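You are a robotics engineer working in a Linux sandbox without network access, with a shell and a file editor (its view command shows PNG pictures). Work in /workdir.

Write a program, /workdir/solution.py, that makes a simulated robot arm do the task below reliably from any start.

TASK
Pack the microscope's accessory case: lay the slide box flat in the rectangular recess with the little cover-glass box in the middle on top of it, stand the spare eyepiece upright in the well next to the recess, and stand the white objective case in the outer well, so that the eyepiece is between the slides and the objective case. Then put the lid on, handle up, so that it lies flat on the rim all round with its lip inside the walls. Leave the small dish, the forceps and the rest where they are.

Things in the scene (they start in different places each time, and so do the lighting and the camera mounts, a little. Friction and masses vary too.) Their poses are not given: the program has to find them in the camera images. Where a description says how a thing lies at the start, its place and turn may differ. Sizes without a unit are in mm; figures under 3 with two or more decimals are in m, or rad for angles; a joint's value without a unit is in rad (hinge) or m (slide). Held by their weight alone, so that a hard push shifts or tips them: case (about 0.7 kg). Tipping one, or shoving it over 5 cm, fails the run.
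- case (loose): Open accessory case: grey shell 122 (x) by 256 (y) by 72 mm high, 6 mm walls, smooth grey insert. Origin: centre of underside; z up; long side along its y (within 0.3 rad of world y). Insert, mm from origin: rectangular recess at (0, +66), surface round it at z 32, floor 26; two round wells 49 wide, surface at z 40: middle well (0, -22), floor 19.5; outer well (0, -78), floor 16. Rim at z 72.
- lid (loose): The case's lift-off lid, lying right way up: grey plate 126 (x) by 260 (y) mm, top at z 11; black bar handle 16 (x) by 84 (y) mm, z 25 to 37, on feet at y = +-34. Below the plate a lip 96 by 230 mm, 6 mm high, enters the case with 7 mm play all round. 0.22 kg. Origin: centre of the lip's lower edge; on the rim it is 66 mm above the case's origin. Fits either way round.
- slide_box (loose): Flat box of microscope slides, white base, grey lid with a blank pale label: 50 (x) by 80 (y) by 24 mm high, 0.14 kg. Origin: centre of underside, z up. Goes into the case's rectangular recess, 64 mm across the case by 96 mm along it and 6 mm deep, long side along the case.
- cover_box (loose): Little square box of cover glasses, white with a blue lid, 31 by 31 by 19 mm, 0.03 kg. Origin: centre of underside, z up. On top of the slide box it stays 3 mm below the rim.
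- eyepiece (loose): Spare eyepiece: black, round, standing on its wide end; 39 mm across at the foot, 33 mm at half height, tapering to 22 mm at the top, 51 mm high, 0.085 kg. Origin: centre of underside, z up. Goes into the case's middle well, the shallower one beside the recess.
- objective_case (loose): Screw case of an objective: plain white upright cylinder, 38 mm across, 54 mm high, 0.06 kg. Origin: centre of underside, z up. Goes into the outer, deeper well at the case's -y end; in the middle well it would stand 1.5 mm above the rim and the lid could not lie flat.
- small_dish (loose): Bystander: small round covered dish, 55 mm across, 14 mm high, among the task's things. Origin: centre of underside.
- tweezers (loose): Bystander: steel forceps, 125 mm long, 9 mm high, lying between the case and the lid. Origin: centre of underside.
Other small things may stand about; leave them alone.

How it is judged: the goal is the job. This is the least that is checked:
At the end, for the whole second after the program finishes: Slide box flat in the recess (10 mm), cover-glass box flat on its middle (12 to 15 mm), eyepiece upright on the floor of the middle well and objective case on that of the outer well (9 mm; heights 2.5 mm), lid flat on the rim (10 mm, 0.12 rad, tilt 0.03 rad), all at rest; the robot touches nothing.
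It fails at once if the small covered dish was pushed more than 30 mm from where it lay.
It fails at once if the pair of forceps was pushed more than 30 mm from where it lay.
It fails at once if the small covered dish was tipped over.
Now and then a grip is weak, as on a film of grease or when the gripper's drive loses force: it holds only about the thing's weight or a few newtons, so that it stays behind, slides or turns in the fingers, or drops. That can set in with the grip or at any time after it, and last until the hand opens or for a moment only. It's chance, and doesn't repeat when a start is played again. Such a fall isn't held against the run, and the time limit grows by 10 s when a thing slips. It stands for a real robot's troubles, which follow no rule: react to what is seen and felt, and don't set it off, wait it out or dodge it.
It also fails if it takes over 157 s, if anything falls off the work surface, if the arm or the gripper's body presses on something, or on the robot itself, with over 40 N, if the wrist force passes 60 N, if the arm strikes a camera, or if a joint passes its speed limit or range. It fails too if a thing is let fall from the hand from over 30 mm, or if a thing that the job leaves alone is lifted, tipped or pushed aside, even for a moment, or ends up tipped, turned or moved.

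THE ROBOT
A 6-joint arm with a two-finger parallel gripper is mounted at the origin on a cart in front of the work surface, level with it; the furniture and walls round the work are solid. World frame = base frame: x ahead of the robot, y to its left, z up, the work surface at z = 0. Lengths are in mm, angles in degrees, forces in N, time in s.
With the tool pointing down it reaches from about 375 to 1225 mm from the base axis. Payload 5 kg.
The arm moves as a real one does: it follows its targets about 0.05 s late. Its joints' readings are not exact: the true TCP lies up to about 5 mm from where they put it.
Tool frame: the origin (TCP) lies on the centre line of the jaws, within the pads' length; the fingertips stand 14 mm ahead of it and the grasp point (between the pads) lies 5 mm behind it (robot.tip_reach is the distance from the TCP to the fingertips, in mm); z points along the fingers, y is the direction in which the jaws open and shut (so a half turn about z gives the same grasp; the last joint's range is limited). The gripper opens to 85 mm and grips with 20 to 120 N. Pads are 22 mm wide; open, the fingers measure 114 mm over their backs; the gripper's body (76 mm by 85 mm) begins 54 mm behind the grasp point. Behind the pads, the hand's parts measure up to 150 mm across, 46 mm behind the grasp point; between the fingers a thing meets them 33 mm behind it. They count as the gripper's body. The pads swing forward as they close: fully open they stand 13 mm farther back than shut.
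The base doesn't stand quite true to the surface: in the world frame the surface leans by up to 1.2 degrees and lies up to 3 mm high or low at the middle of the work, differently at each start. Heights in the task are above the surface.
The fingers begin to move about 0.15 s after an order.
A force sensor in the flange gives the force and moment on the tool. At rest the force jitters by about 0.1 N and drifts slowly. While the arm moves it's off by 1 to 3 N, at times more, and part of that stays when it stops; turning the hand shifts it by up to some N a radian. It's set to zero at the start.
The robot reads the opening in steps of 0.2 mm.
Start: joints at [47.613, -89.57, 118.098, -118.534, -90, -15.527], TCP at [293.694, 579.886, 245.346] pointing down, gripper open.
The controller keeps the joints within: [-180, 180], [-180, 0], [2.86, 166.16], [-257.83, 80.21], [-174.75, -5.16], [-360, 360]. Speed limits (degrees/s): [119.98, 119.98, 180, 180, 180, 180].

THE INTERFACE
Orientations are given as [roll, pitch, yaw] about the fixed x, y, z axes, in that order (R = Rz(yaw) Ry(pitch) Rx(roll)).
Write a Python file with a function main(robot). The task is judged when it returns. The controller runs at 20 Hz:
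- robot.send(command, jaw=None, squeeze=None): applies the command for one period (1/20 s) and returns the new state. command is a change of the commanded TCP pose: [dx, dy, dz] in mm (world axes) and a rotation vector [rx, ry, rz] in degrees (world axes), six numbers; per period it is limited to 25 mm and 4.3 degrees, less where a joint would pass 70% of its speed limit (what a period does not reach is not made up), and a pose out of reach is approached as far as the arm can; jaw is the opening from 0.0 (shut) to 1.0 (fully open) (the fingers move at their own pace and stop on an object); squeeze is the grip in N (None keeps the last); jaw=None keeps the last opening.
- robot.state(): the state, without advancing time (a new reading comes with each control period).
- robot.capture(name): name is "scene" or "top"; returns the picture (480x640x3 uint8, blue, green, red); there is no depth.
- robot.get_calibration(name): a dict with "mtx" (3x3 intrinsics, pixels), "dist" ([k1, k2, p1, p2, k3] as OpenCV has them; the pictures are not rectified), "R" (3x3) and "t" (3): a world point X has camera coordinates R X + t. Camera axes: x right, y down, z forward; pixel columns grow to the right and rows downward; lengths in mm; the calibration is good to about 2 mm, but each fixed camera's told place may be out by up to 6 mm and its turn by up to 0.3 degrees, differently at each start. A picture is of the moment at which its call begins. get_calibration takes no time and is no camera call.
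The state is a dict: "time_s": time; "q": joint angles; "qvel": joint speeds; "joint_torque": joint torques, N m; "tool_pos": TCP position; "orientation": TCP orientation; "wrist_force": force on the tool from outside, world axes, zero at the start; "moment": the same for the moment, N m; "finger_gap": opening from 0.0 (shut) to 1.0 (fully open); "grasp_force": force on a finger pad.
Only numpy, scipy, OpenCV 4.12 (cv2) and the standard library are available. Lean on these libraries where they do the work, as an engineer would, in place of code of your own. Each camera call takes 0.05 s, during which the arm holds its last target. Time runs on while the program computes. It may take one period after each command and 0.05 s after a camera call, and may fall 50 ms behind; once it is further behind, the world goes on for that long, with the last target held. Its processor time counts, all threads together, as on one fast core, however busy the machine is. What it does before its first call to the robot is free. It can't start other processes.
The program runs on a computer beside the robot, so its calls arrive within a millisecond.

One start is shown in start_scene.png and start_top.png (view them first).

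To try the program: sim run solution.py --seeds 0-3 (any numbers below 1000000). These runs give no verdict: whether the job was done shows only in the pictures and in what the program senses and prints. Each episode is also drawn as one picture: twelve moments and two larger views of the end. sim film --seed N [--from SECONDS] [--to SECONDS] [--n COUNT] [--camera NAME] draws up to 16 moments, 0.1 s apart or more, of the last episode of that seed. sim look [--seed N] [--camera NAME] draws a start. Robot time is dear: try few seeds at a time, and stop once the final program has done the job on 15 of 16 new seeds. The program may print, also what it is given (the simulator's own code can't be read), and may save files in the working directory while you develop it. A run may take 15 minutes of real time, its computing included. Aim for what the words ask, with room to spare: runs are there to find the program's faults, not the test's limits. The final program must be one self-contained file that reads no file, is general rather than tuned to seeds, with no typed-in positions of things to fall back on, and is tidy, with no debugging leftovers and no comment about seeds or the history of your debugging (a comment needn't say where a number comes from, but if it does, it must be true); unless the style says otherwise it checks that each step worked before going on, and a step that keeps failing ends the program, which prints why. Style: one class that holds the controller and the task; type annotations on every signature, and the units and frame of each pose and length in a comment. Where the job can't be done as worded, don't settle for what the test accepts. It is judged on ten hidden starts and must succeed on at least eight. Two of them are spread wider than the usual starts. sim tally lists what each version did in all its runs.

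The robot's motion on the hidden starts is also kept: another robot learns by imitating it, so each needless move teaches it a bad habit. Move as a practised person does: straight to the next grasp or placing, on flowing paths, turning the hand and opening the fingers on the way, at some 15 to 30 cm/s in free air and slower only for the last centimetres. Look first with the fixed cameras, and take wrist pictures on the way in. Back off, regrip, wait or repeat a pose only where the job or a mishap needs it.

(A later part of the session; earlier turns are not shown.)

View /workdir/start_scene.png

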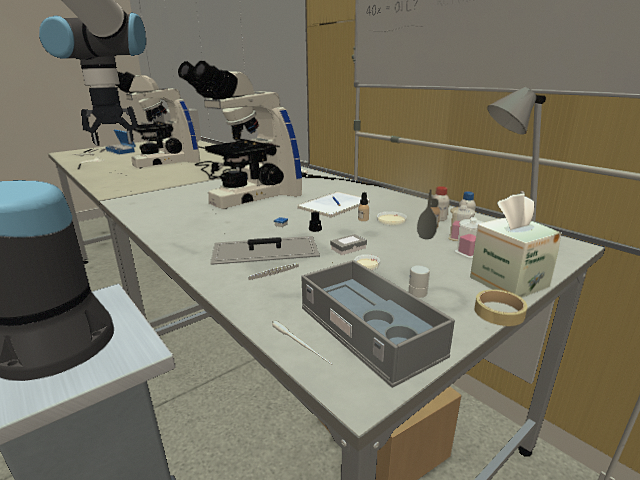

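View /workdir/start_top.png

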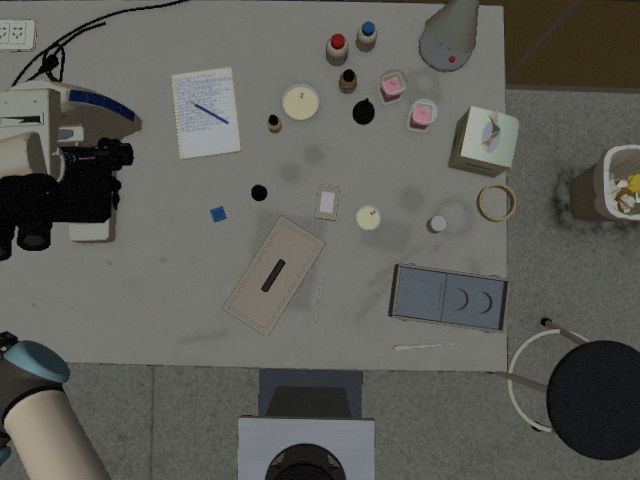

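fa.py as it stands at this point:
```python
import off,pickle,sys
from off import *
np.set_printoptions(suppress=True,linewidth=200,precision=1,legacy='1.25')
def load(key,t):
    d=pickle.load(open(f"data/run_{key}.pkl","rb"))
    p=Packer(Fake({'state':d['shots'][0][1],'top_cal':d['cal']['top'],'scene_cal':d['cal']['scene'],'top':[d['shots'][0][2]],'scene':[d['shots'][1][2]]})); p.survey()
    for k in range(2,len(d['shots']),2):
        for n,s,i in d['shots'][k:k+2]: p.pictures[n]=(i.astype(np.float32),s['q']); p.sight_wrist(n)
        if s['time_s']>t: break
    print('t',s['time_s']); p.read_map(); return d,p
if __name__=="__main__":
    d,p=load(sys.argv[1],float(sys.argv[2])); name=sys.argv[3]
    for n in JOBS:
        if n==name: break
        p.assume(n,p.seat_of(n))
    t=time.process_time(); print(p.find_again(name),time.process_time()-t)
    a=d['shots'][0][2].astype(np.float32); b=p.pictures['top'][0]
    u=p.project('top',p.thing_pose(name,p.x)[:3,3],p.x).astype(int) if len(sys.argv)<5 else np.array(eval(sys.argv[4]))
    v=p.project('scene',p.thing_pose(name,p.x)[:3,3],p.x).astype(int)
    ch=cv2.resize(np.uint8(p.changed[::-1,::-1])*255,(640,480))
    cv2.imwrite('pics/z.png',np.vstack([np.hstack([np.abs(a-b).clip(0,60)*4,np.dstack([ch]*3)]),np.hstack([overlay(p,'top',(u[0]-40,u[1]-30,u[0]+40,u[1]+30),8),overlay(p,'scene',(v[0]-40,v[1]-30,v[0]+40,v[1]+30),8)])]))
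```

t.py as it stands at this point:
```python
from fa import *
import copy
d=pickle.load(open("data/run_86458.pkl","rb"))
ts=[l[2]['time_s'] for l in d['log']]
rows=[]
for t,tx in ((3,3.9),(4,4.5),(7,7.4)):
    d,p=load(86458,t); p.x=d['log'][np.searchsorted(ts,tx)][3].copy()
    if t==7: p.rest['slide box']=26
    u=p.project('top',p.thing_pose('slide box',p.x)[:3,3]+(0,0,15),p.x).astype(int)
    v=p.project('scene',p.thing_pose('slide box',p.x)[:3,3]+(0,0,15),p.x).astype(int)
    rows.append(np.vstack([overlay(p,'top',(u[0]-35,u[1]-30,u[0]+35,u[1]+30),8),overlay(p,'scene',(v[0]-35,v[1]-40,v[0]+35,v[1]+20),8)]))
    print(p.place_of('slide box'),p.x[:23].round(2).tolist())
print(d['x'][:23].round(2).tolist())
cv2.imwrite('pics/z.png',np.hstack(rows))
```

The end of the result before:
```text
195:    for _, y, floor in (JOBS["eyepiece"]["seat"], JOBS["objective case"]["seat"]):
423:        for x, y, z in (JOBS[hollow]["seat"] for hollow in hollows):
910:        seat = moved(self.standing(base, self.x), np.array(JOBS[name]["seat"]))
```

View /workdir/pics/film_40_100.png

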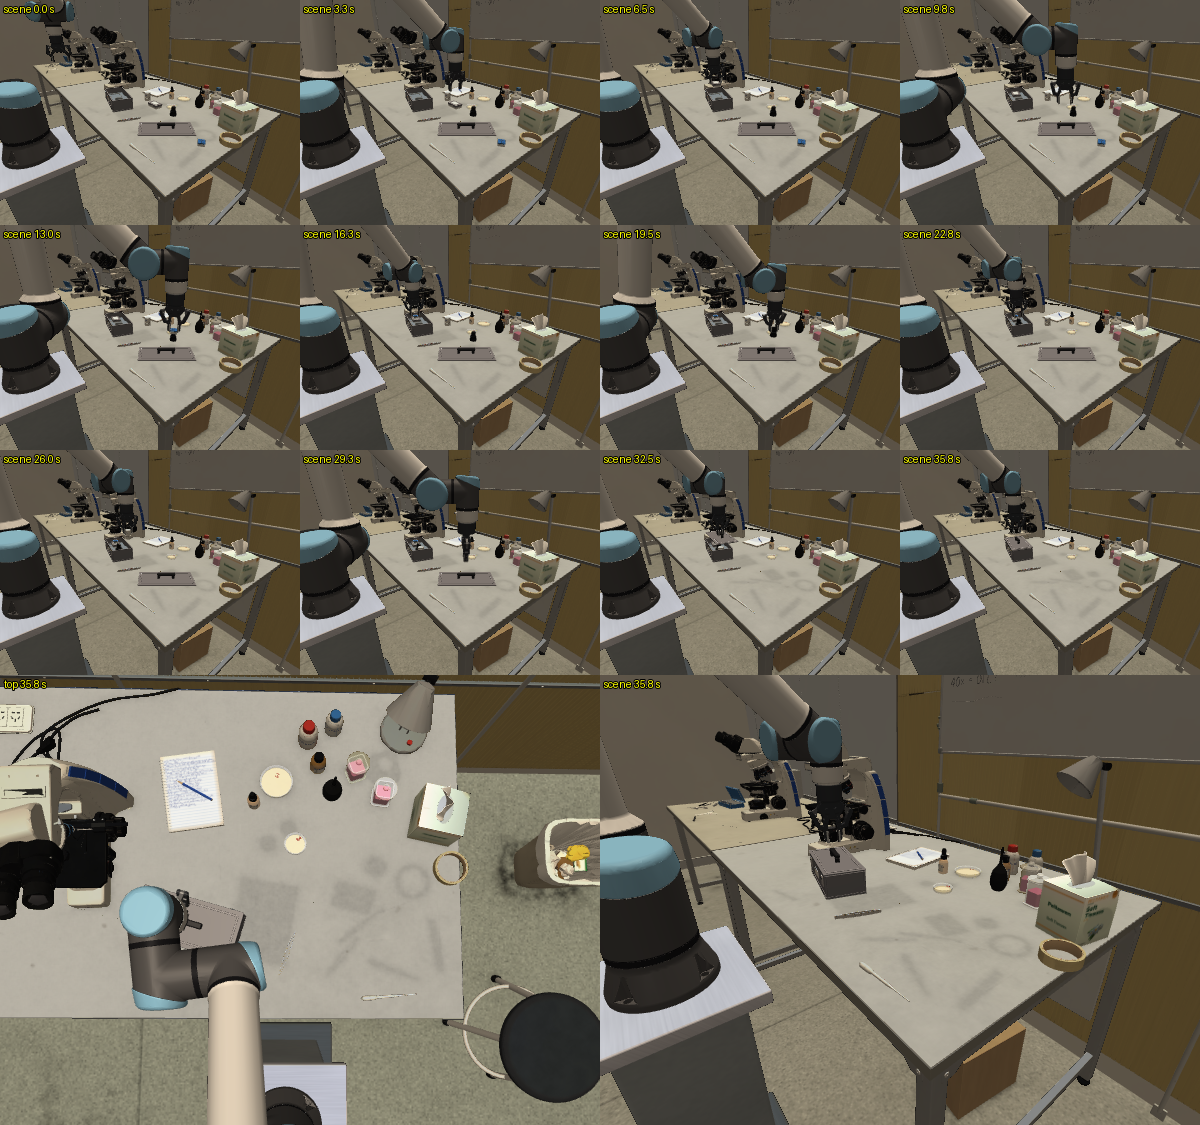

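```bash
cd /workdir; sim run solution.py --seeds 104-109
```

```text
seed 104: ran (38.19 s, 0.34 s of it while the program computed)
  peaks (forces smoothed over 0.04 s; joint_speed as a share of its limit): {'wrist_N': 13.48, 'joint_speed': 0.34}
  printed:
      7.7 s: the slide box is set down
     15.0 s: the cover box is set down
     21.6 s: the eyepiece is set down
     28.7 s: the objective case is set down
     36.2 s: the lid is set down
     36.8 s: done; mm from their seats: slide box 0.5, cover box 0.3, eyepiece 1.0, objective case 1.5, lid 0.3
seed 105: ran (39.78 s, 0.38 s of it while the program computed)
  peaks (forces smoothed over 0.04 s; joint_speed as a share of its limit): {'wrist_N': 14.45, 'joint_speed': 0.55}
  printed:
      8.2 s: the slide box is set down
     13.8 s: the cover box is set down
     17.3 s: the eyepiece has slipped out of the fingers
     23.6 s: the eyepiece is set down, after a weak grip
     30.7 s: the objective case is set down
     37.8 s: the lid is set down
     38.4 s: done; mm from their seats: slide box 6.3, cover box 0.5, eyepiece 0.9, objective case 0.9, lid 0.3
seed 106: ran (40.21 s, 0.51 s of it while the program computed)
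  peaks (forces smoothed over 0.04 s; joint_speed as a share of its limit): {'wrist_N': 19.71, 'joint_speed': 0.32}
  printed:
      7.9 s: the slide box is set down
     13.6 s: the cover box is set down
     16.2 s: the eyepiece has slipped out of the fingers
     16.7 s: looking for the eyepiece again
     23.4 s: the eyepiece is set down
     30.9 s: the objective case is set down, after a weak grip
     38.3 s: the lid is set down
     38.8 s: done; mm from their seats: slide box 3.1, cover box 0.9, eyepiece 1.0, objective case 0.5, lid 0.1
seed 107: ran (35.8 s, 0.35 s of it while the program computed)
  peaks (forces smoothed over 0.04 s; joint_speed as a share of its limit): {'wrist_N': 12.93, 'joint_speed': 0.47}
  printed:
      7.8 s: the slide box is set down
     13.1 s: the cover box is set down
     20.4 s: the eyepiece is set down
     26.4 s: the objective case is set down
     33.9 s: the lid is set down
     34.4 s: done; mm from their seats: slide box 1.6, cover box 0.9, eyepiece 0.4, objective case 0.4, lid 0.3
seed 108: ran (33.58 s, 0.33 s of it while the program computed)
  peaks (forces smoothed over 0.04 s; joint_speed as a share of its limit): {'wrist_N': 17.85, 'joint_speed': 0.57}
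  printed:
      7.3 s: the slide box is set down
     12.9 s: the cover box is set down
     19.1 s: the eyepiece is set down
     25.8 s: the objective case is set down
     31.6 s: the lid is set down
     32.2 s: done; mm from their seats: slide box 1.5, cover box 0.5, eyepiece 0.8, objective case 0.7, lid 0.3
seed 109: ran (30.42 s, 0.33 s of it while the program computed)
  peaks (forces smoothed over 0.04 s; joint_speed as a share of its limit): {'wrist_N': 20.66, 'joint_speed': 0.52}
  printed:
      7.0 s: the slide box is set down
     11.8 s: the cover box is set down
     17.0 s: the eyepiece is set down
     22.1 s: the objective case is set down
     28.5 s: the lid is set down
     29.0 s: done; mm from their seats: slide box 2.1, cover box 0.8, eyepiece 1.2, objective case 1.0, lid 0.7
seed 104 drawn, picture: /workdir/pics/film_47_104.png
seed 105 drawn, picture: /workdir/pics/film_47_105.png
seed 106 drawn, picture: /workdir/pics/film_47_106.png
seed 107 drawn, picture: /workdir/pics/film_47_107.png
seed 108 drawn, picture: /workdir/pics/film_47_108.png
seed 109 drawn, picture: /workdir/pics/film_47_109.png
6 run
```

```bash
cd /workdir; sim run dev.py --seeds 105 | head -12; ls -t data | head -1; grep -n "def overlay" -A18 off.py
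```

```text
seed 105: ran (36.6 s, 0.35 s of it while the program computed)
  peaks (forces smoothed over 0.04 s; joint_speed as a share of its limit): {'wrist_N': 14.42, 'joint_speed': 0.55}
  printed:
      grip slide box [49.3 22.3] 4.65
    slide box touched gap 49.3 short -0.1  7.9
      8.2 s: the slide box is set down
      grip cover box [30.4 21. ] 10.9
        there slide box 0.76 0.69 [1.3 6.2 0.  0.1]
    cover box arrived gap 30.4 short -4.0 SLIPPED 13.9
     14.2 s: the cover box is set down, after a weak grip
      grip eyepiece [27.8 19.5] 17.2
        there cover box 0.86 0.77 [ 0.  -0.8  0.   0.1]
run_68092.pkl
9:def overlay(p,cam,box,f):
10-    im=cv2.resize(p.pictures[cam][0][box[1]:box[3],box[0]:box[2]]*1.3,None,fx=f,fy=f,interpolation=cv2.INTER_CUBIC).clip(0,255).astype(np.uint8)
11-    for n in p.rest:
12-        fr=p.thing_pose(n,p.x); eye=p.eye(cam,fr); e=visible_edges(n,p.tumble[n],eye,6)
13-        for u in (p.project(cam,moved(fr,e[:,:3]),p.x)-box[:2]+.5)*f-.5: cv2.circle(im,tuple(np.rint(u).astype(int)),1,(0,0,255),-1)
14-    return im
15-ALL=__name__=="__main__"
16-if __name__=="__main__":
17-  T=[]
18-  for k in range(16):
19-    p=Packer(Fake(pickle.load(open(f"data/s{k}.pkl","rb")))); t=time.process_time()
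20-    p.survey(); print('==',k,round(time.process_time()-t,2),p.x[:21].round(1).tolist())
21-    cv2.imwrite(f"pics/o{k}.png",np.vstack([overlay(p,'top',(130,150,530,350),4),overlay(p,'scene',(130,190,530,390),4)]))
22-    u=p.project('top',p.thing_pose('case',p.x)[:3,3]+[0,0,50],p.x).astype(int); T.append(overlay(p,'top',(u[0]-68,u[1]-46,u[0]+68,u[1]+46),3.5))
23-  cv2.imwrite("pics/z.png",np.vstack([np.hstack(T[i*4:i*4+4]) for i in range(4)]))
```

```bash
cd /workdir; cat > t.py <<'E'
from fa import *
import copy
key=sys.argv[1]
d=pickle.load(open(f"data/run_{key}.pkl","rb"))
ts=[l[2]['time_s'] for l in d['log']]
st=[s['time_s'] for n,s,i in d['shots'][::2]]
rows=[]
for k in (0,2,3,4):
    d,p=load(key,max(st[k]-.2,0)); 
    for n,s,i in d['shots'][2*k:2*k+2]: p.pictures[n]=(i.astype(np.float32),s['q'])
    p.x=d['log'][np.searchsorted(ts,st[k]+(.5 if k else 0))][3].copy()
    if k>2: p.rest['slide box']=26
    u=p.project('top',p.thing_pose('slide box',p.x)[:3,3]+(0,0,15),p.x).astype(int)
    v=p.project('scene',p.thing_pose('slide box',p.x)[:3,3]+(0,0,15),p.x).astype(int)
    box=(v[0]-30,v[1]-35,v[0]+30,v[1]+20); im=overlay(p,'scene',box,8)
    T=link_poses(p.pictures['scene'][1]+p.x[JOINTS])[5]; g=s['finger_gap']*85; z=14-pad_setback(g)
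    for sg in (-1,1):
        pts=np.array([(x,sg*g/2,zz) for x,zz in ((-11,z),(11,z),(11,z-37),(-11,z-37))])
        cv2.polylines(im,[np.rint((p.project('scene',moved(T,pts),p.x)-box[:2]+.5)*8-.5).astype(np.int32)],True,(0,255,0))
    rows.append(np.vstack([overlay(p,'top',(u[0]-30,u[1]-30,u[0]+30,u[1]+30),8),im]))
    print(p.place_of('slide box'),p.place_of('case'),(np.linalg.inv(surface_pose(p.x))@T)[:3,3],p.x[:23].round(2).tolist())
print(d['x'][:23].round(2).tolist())
cv2.imwrite('pics/z.png',np.hstack(rows))
for c,j,s,x in d['log']:
    if st[2]-.2<s['time_s']<st[3]+.3: print(round(s['time_s'],2),np.array(s['tool_pos']),np.array(s['orientation']),np.array(s['wrist_force']),np.array(s['moment'])*10,round(s['finger_gap']*85,1),round(s['grasp_force'],1))
E
OMP_NUM_THREADS=1 python3 t.py 68092
```

View /workdir/pics/z.png

```text
t 3.7
[610.4 -21.1   0.  -92.9] [427.2 323.6   0.    0.1] [292.  579.9 244.5] [1.58, 0.87, -2.18, -0.04, 0.09, -0.08, 0.77, 2.56, 3.98, -0.13, 0.14, 0.02, 0.01, -0.02, -0.01, -0.0, -0.0, 0.0, 0.37, -0.12, 0.41, -0.23, 0.14]
t 4.4
[607.  -24.5   0.  -92.9] [424.2 319.8   0.    0. ] [607.2 -24.4  21.9] [2.94, 3.18, -1.23, -0.08, 0.18, -0.05, 1.45, 3.99, 1.91, -0.15, 0.09, 0.11, 0.05, -0.03, -0.02, 0.0, 0.0, 0.0, 0.42, -0.12, 0.53, -1.17, -0.26]
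t 8.0
[424.8 385.9  26.    0. ] [424.3 318.1   0.    0.1] [424.8 385.9  48.2] [3.69, 2.87, -0.64, -0.07, 0.2, -0.13, 2.34, 3.75, 1.41, -0.17, 0.09, 0.12, 0.02, -0.03, -0.04, 0.0, 0.01, 0.0, 0.67, -0.09, 0.54, -0.61, -0.74]
t 10.65
[425.  388.9  26.    0.2] [423.7 316.7   0.    0.1] [668.5 220.2  17.4] [3.27, 3.17, 0.09, -0.09, 0.25, -0.08, 2.14, 3.75, 1.96, -0.14, 0.09, 0.13, 0.04, -0.04, -0.08, -0.03, 0.07, -0.0, 1.82, -0.06, 0.59, 0.43, 0.08]
[2.58, 2.72, -1.24, -0.1, 0.28, -0.08, 1.86, 4.55, 1.71, -0.1, 0.12, 0.1, 0.05, -0.01, -0.09, -0.04, 0.08, -0.0, 1.8, -0.01, 0.61, 0.04, -0.31]
4.15 [607.3 -24.3  30.1] [179.9   0.6  -2.9] [ 2.1 -4.2 -0.2] [ 0.8  0.7 -0.7] 68.1 0.0
4.2 [606.9 -24.6  25.7] [179.9   0.6  -2.9] [ 2.1 -4.1 -1. ] [ 0.8  0.9 -0.9] 68.1 0.0
4.25 [606.7 -24.7  23.2] [179.9   0.6  -2.9] [ 2.5 -2.9 -1.5] [ 0.9  0.9 -0.5] 68.1 0.0
4.3 [606.8 -24.8  22.5] [179.9   0.6  -2.9] [ 2.6 -2.9  0.1] [ 0.8  0.5 -0.6] 68.1 0.0
4.35 [606.9 -24.9  22. ] [179.9   0.6  -2.9] [ 2.8 -3.2 -0.4] [ 1.   0.7 -0.6] 68.1 0.0
4.5 [607.  -24.9  22.1] [179.9   0.5  -2.9] [ 2.6 -3.4  0. ] [ 0.8  0.6 -0.5] 62.2 0.0
4.55 [607.  -24.9  22.2] [179.9   0.5  -2.9] [ 2.9 -3.4 -0.3] [ 0.8  0.3 -0.6] 55.0 0.0
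4.6 [607.1 -25.   22.3] [179.8   0.5  -2.9] [ 4.  -2.8  2.8] [ 0.1  0.3 -0.4] 49.3 20.8
4.65 [607.2 -25.   22.3] [179.8   0.5  -2.9] [ 3.  -2.8  2.1] [ 1.3  0.6 -0.6] 49.3 22.3
4.7 [607.  -24.9  22.7] [179.9   0.5  -2.9] [ 2.4 -2.9 -2.8] [ 0.9  0.9 -0.4] 49.3 21.9
4.75 [606.7 -24.8  24.7] [179.9   0.6  -2.9] [ 2.5 -3.5 -2.7] [ 0.8  0.9 -0.6] 49.3 21.9
4.8 [606.6 -24.8  28.8] [179.9   0.6  -2.9] [ 2.7 -2.4 -2.6] [ 0.8  0.9 -0.5] 49.3 21.9
4.85 [606.6 -24.7  35. ] [179.9   0.6  -2.9] [ 2.3 -3.3 -4.1] [ 1.1  1.  -0.7] 49.3 21.9
4.9 [606.7 -24.7  43.3] [179.9   0.6  -2.9] [ 2.5 -2.7 -3.6] [ 0.9  0.9 -0.2] 49.3 21.9
4.95 [606.8 -24.7  53.6] [179.9   0.6  -2.9] [ 2.  -3.1 -3.8] [ 1.   1.2 -0.5] 49.3 21.9
5.0 [607.  -24.7  65.9] [179.9   0.6  -2.9] [ 2.8 -2.8 -3.4] [ 0.7  0.6 -0.5] 49.3 21.9
5.05 [607.4 -24.7  79.3] [179.9   0.6  -2.9] [ 2.6 -2.  -1.3] [ 0.9  0.4 -0.3] 49.3 21.9
5.1 [607.8 -24.8  91.1] [179.9   0.5  -2.9] [ 3.4 -2.3 -0.8] [ 0.6  0.5 -0.5] 49.3 21.9
5.15 [607.9 -24.6 100.9] [179.8   0.5  -3. ] [ 3.8 -1.6 -0. ] [ 0.1 -0.1 -0.5] 49.3 21.9
5.2 [607.6 -23.7 109.4] [179.8   0.5  -3.1] [ 3.1 -3.  -0.5] [-0.  -0.2 -0.9] 49.3 21.9
5.25 [606.8 -21.8 116.5] [179.8   0.5  -3.3] [ 3.3 -2.9 -2.1] [-0.2 -0.1 -0.5] 49.3 21.9
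5.3 [605.4 -18.6 122.6] [179.8   0.5  -3.6] [ 2.5 -4.1 -1.6] [-0.3 -0.  -0.6] 49.3 21.9
5.35 [603.5 -14.1 127.5] [179.8   0.5  -4. ] [ 3.5 -4.5 -1.8] [ 0.3  0.2 -0.6] 49.3 21.9
5.4 [601.1  -8.7 131. ] [179.8   0.5  -4.5] [ 2.4 -4.5 -1.6] [-0.2 -0.3 -0.7] 49.3 21.9
5.45 [598.2  -2.1 133.3] [179.8   0.5  -5.2] [ 1.9 -4.  -2.4] [ 0.3  0.3 -0.6] 49.3 21.9
5.5 [594.7   5.6 134.2] [179.8   0.5  -6. ] [ 2.7 -5.  -1.1] [-0.5 -0.  -0.7] 49.3 21.9
5.55 [590.6  15.  134.4] [179.8   0.5  -7.2] [ 3.6 -5.8 -1.5] [-0.7 -0.3 -0.7] 49.3 21.9
5.6 [585.5  26.3 134.3] [179.8   0.5  -8.9] [ 3.4 -4.9 -2. ] [-0.5 -0.3 -0.5] 49.3 21.9
5.65 [579.7  39.  134.2] [179.8   0.5 -11. ] [ 2.6 -3.  -3.6] [ 0.9  0.5 -0.5] 49.3 21.9
5.7 [574.   51.9 134.2] [179.8   0.5 -13.4] [ 3.4 -3.2 -3.2] [ 1.   0.5 -0.4] 49.3 21.9
5.75 [568.2  64.8 134.2] [179.7   0.5 -16. ] [ 3.4 -4.3 -0.9] [ 1.1  0.7 -0.2] 49.3 21.9
5.8 [562.5  77.6 134.3] [179.7   0.5 -18.8] [ 1.9 -3.5 -3. ] [ 1.1  0.6 -0.2] 49.3 21.9
5.85 [556.8  90.4 134.3] [179.7   0.5 -21.8] [ 4.2 -4.4 -2.3] [ 0.9  0.4 -0.2] 49.3 21.9
5.9 [551.1 103.2 134.3] [179.7   0.5 -25. ] [ 4.  -5.  -1.9] [ 1.2  0.3 -0.6] 49.3 21.9
5.95 [545.5 115.9 134.4] [179.6   0.4 -28.3] [ 2.8 -4.8 -2.4] [ 1.3  0.4 -0.2] 49.3 21.9
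6.0 [539.8 128.7 134.4] [179.6   0.4 -31.8] [ 2.4 -6.9 -2.5] [ 1.7  0.7 -0.3] 49.3 21.9
6.05 [534.1 141.3 134.4] [179.6   0.4 -35.3] [ 2.9 -4.2 -0.7] [1.5 0.7 0.5] 49.3 21.9
6.1 [528.6 153.7 134.4] [179.5   0.4 -38.8] [ 3.  -5.4 -1.1] [ 1.5  0.9 -0. ] 49.3 21.9
6.15 [523.2 165.9 134.5] [179.5   0.3 -42.3] [ 2.5 -5.6 -0.3] [1.6 0.6 0.3] 49.3 21.9
6.2 [517.8 178.  134.5] [179.5   0.3 -45.8] [ 0.8 -6.2 -2.2] [1.9 0.3 0.1] 49.3 21.9
6.25 [512.4 190.1 134.5] [179.5   0.3 -49.3] [ 2.5 -6.8  0.2] [1.4 0.5 0.5] 49.3 21.9
6.3 [507.  202.2 134.5] [179.5   0.2 -52.8] [ 1.3 -5.5 -2.8] [1.4 0.2 0.6] 49.3 21.9
6.35 [501.5 214.5 134.6] [179.4   0.2 -56.3] [ 3.  -6.6 -2.5] [1.7 0.1 0.5] 49.3 21.9
6.4 [496.  226.9 134.6] [179.4   0.2 -59.8] [ 2.  -6.2 -2.1] [1.4 0.1 0.7] 49.3 21.9
6.45 [490.3 239.7 134.6] [179.4   0.1 -63.2] [-0.6 -6.2 -0.2] [1.7 0.2 0.7] 49.3 21.9
6.5 [484.6 252.4 134.6] [179.4   0.1 -66.6] [ 1.3 -8.1 -1.3] [1.5 0.2 1.1] 49.3 21.9
6.55 [478.9 265.2 134.7] [179.4   0.1 -69.9] [ 0.6 -7.4 -1.1] [ 1.6 -0.1  0.9] 49.3 21.9
6.6 [473.2 278.  134.7] [179.4   0.  -73. ] [ 1.2 -7.6 -1.4] [1.6 0.2 1.2] 49.3 21.9
6.65 [467.5 290.8 134.7] [179.4   0.  -75.9] [-0.7 -8.2 -0.5] [1.5 0.2 1.2] 49.3 21.9
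6.7 [461.9 303.6 134.8] [179.4  -0.  -78.6] [ 1.2 -8.1 -1.4] [1.9 0.  1.4] 49.3 21.9
6.75 [456.2 316.4 134.8] [179.4  -0.  -81. ] [ 1.4 -7.  -1.3] [ 1.6 -0.1  1.1] 49.3 21.9
6.8 [450.6 329.  134.8] [179.4  -0.1 -83.2] [ 1.3 -5.8 -0.8] [2.2 0.2 1.5] 49.3 21.9
6.85 [445.3 340.6 134.8] [179.4  -0.1 -85. ] [-0.6 -6.8 -2. ] [3.2 0.7 1.4] 49.3 21.9
6.9 [440.9 350.6 134.8] [179.4  -0.1 -86.4] [ 0.8 -6.2 -1.7] [3.1 0.6 1.3] 49.3 21.9
6.95 [437.2 358.9 134.4] [179.4  -0.1 -87.3] [ 1.1 -7.2 -0.5] [2.9 0.4 1.4] 49.3 21.9
7.0 [434.2 365.9 132.9] [179.4  -0.1 -88.1] [ 1.3 -6.5 -0.7] [2.7 0.1 1.7] 49.3 21.9
7.05 [431.6 371.9 130.3] [179.4  -0.1 -88.6] [-0.4 -5.6  0.7] [2.5 0.3 1.3] 49.3 21.9
7.1 [429.4 376.7 126.6] [179.5  -0.1 -89.1] [-0.5 -7.8 -0.3] [2.7 0.1 1.5] 49.3 21.9
7.15 [427.7 380.6 121.4] [179.5  -0.1 -89.4] [ 0.7 -8.1  0. ] [2.6 0.1 1.7] 49.3 21.9
7.2 [426.4 383.4 114.7] [179.5  -0.1 -89.7] [-0.6 -7.3 -0.4] [2.9 0.3 1.4] 49.3 21.9
7.25 [425.4 384.9 107. ] [179.4  -0.1 -89.9] [-0.3 -7.2 -0.7] [2.2 0.6 1.2] 49.3 21.9
7.3 [425.2 385.5  98.3] [179.5  -0.1 -90. ] [ 1.3 -6.9 -0.7] [2.2 0.2 1.5] 49.3 21.9
7.35 [425.2 385.6  87.8] [179.5  -0.1 -90. ] [ 1.2 -8.1  0.4] [ 1.7 -0.1  1.8] 49.3 21.9
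7.4 [424.9 385.4  76.2] [179.4  -0.1 -90. ] [ 0.5 -7.3 -2.6] [1.2 0.3 1.6] 49.3 21.9
7.45 [424.5 385.1  66.6] [179.4  -0.2 -90. ] [-0.1 -7.5 -1.5] [1.  0.8 1.5] 49.3 21.9
7.5 [424.3 385.   60.3] [179.4  -0.2 -90. ] [-0.3 -6.7 -2.7] [1.3 0.2 1.3] 49.3 21.9
7.55 [424.2 385.   56.3] [179.4  -0.2 -90. ] [-0.  -6.9 -2.4] [1.4 0.1 1.4] 49.3 21.9
7.6 [424.3 385.   53.8] [179.4  -0.2 -90. ] [ 0.1 -6.9 -1.2] [1.3 0.4 1.4] 49.3 21.9
7.65 [424.4 385.1  52.3] [179.4  -0.2 -90. ] [ 0.3 -6.5 -1.5] [1.4 0.  1.5] 49.3 21.9
7.7 [424.4 385.1  51.3] [179.4  -0.2 -90. ] [ 1.2 -7.1 -1.6] [ 1.4 -0.   1.9] 49.3 21.9
7.75 [424.5 385.1  50.6] [179.4  -0.1 -90. ] [ 0.6 -6.9 -1.8] [ 1.6 -0.1  1.4] 49.3 21.9
7.8 [424.5 385.1  50.2] [179.4  -0.1 -90. ] [-0.5 -7.  -1.4] [ 1.6 -0.1  1.5] 49.3 21.9
7.85 [424.5 385.2  49.7] [179.4  -0.1 -90. ] [-0.5 -6.9  0.9] [2.7 1.7 1.2] 49.3 22.2
7.9 [424.6 385.3  49.4] [179.4  -0.1 -90. ] [-4.9 -7.3 11.9] [-1.5 16.4  0.7] 49.3 23.4
7.95 [424.8 385.4  49.4] [179.5  -0.1 -90. ] [-4.3 -8.5 11.5] [-4.5 14.9  0.6] 49.3 23.3
8.1 [424.7 385.3  49.5] [179.4  -0.1 -90. ] [-0.6 -7.4  0.6] [ 1.6 -0.   1.2] 55.2 0.0
8.15 [424.7 385.2  49.4] [179.4  -0.1 -90. ] [-0.2 -7.2  0.6] [ 1.6 -0.3  1.3] 61.3 0.0
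8.2 [424.6 385.2  49.8] [179.4  -0.1 -90. ] [-0.2 -7.7 -0.5] [1.5 0.1 1.2] 62.0 0.0
```

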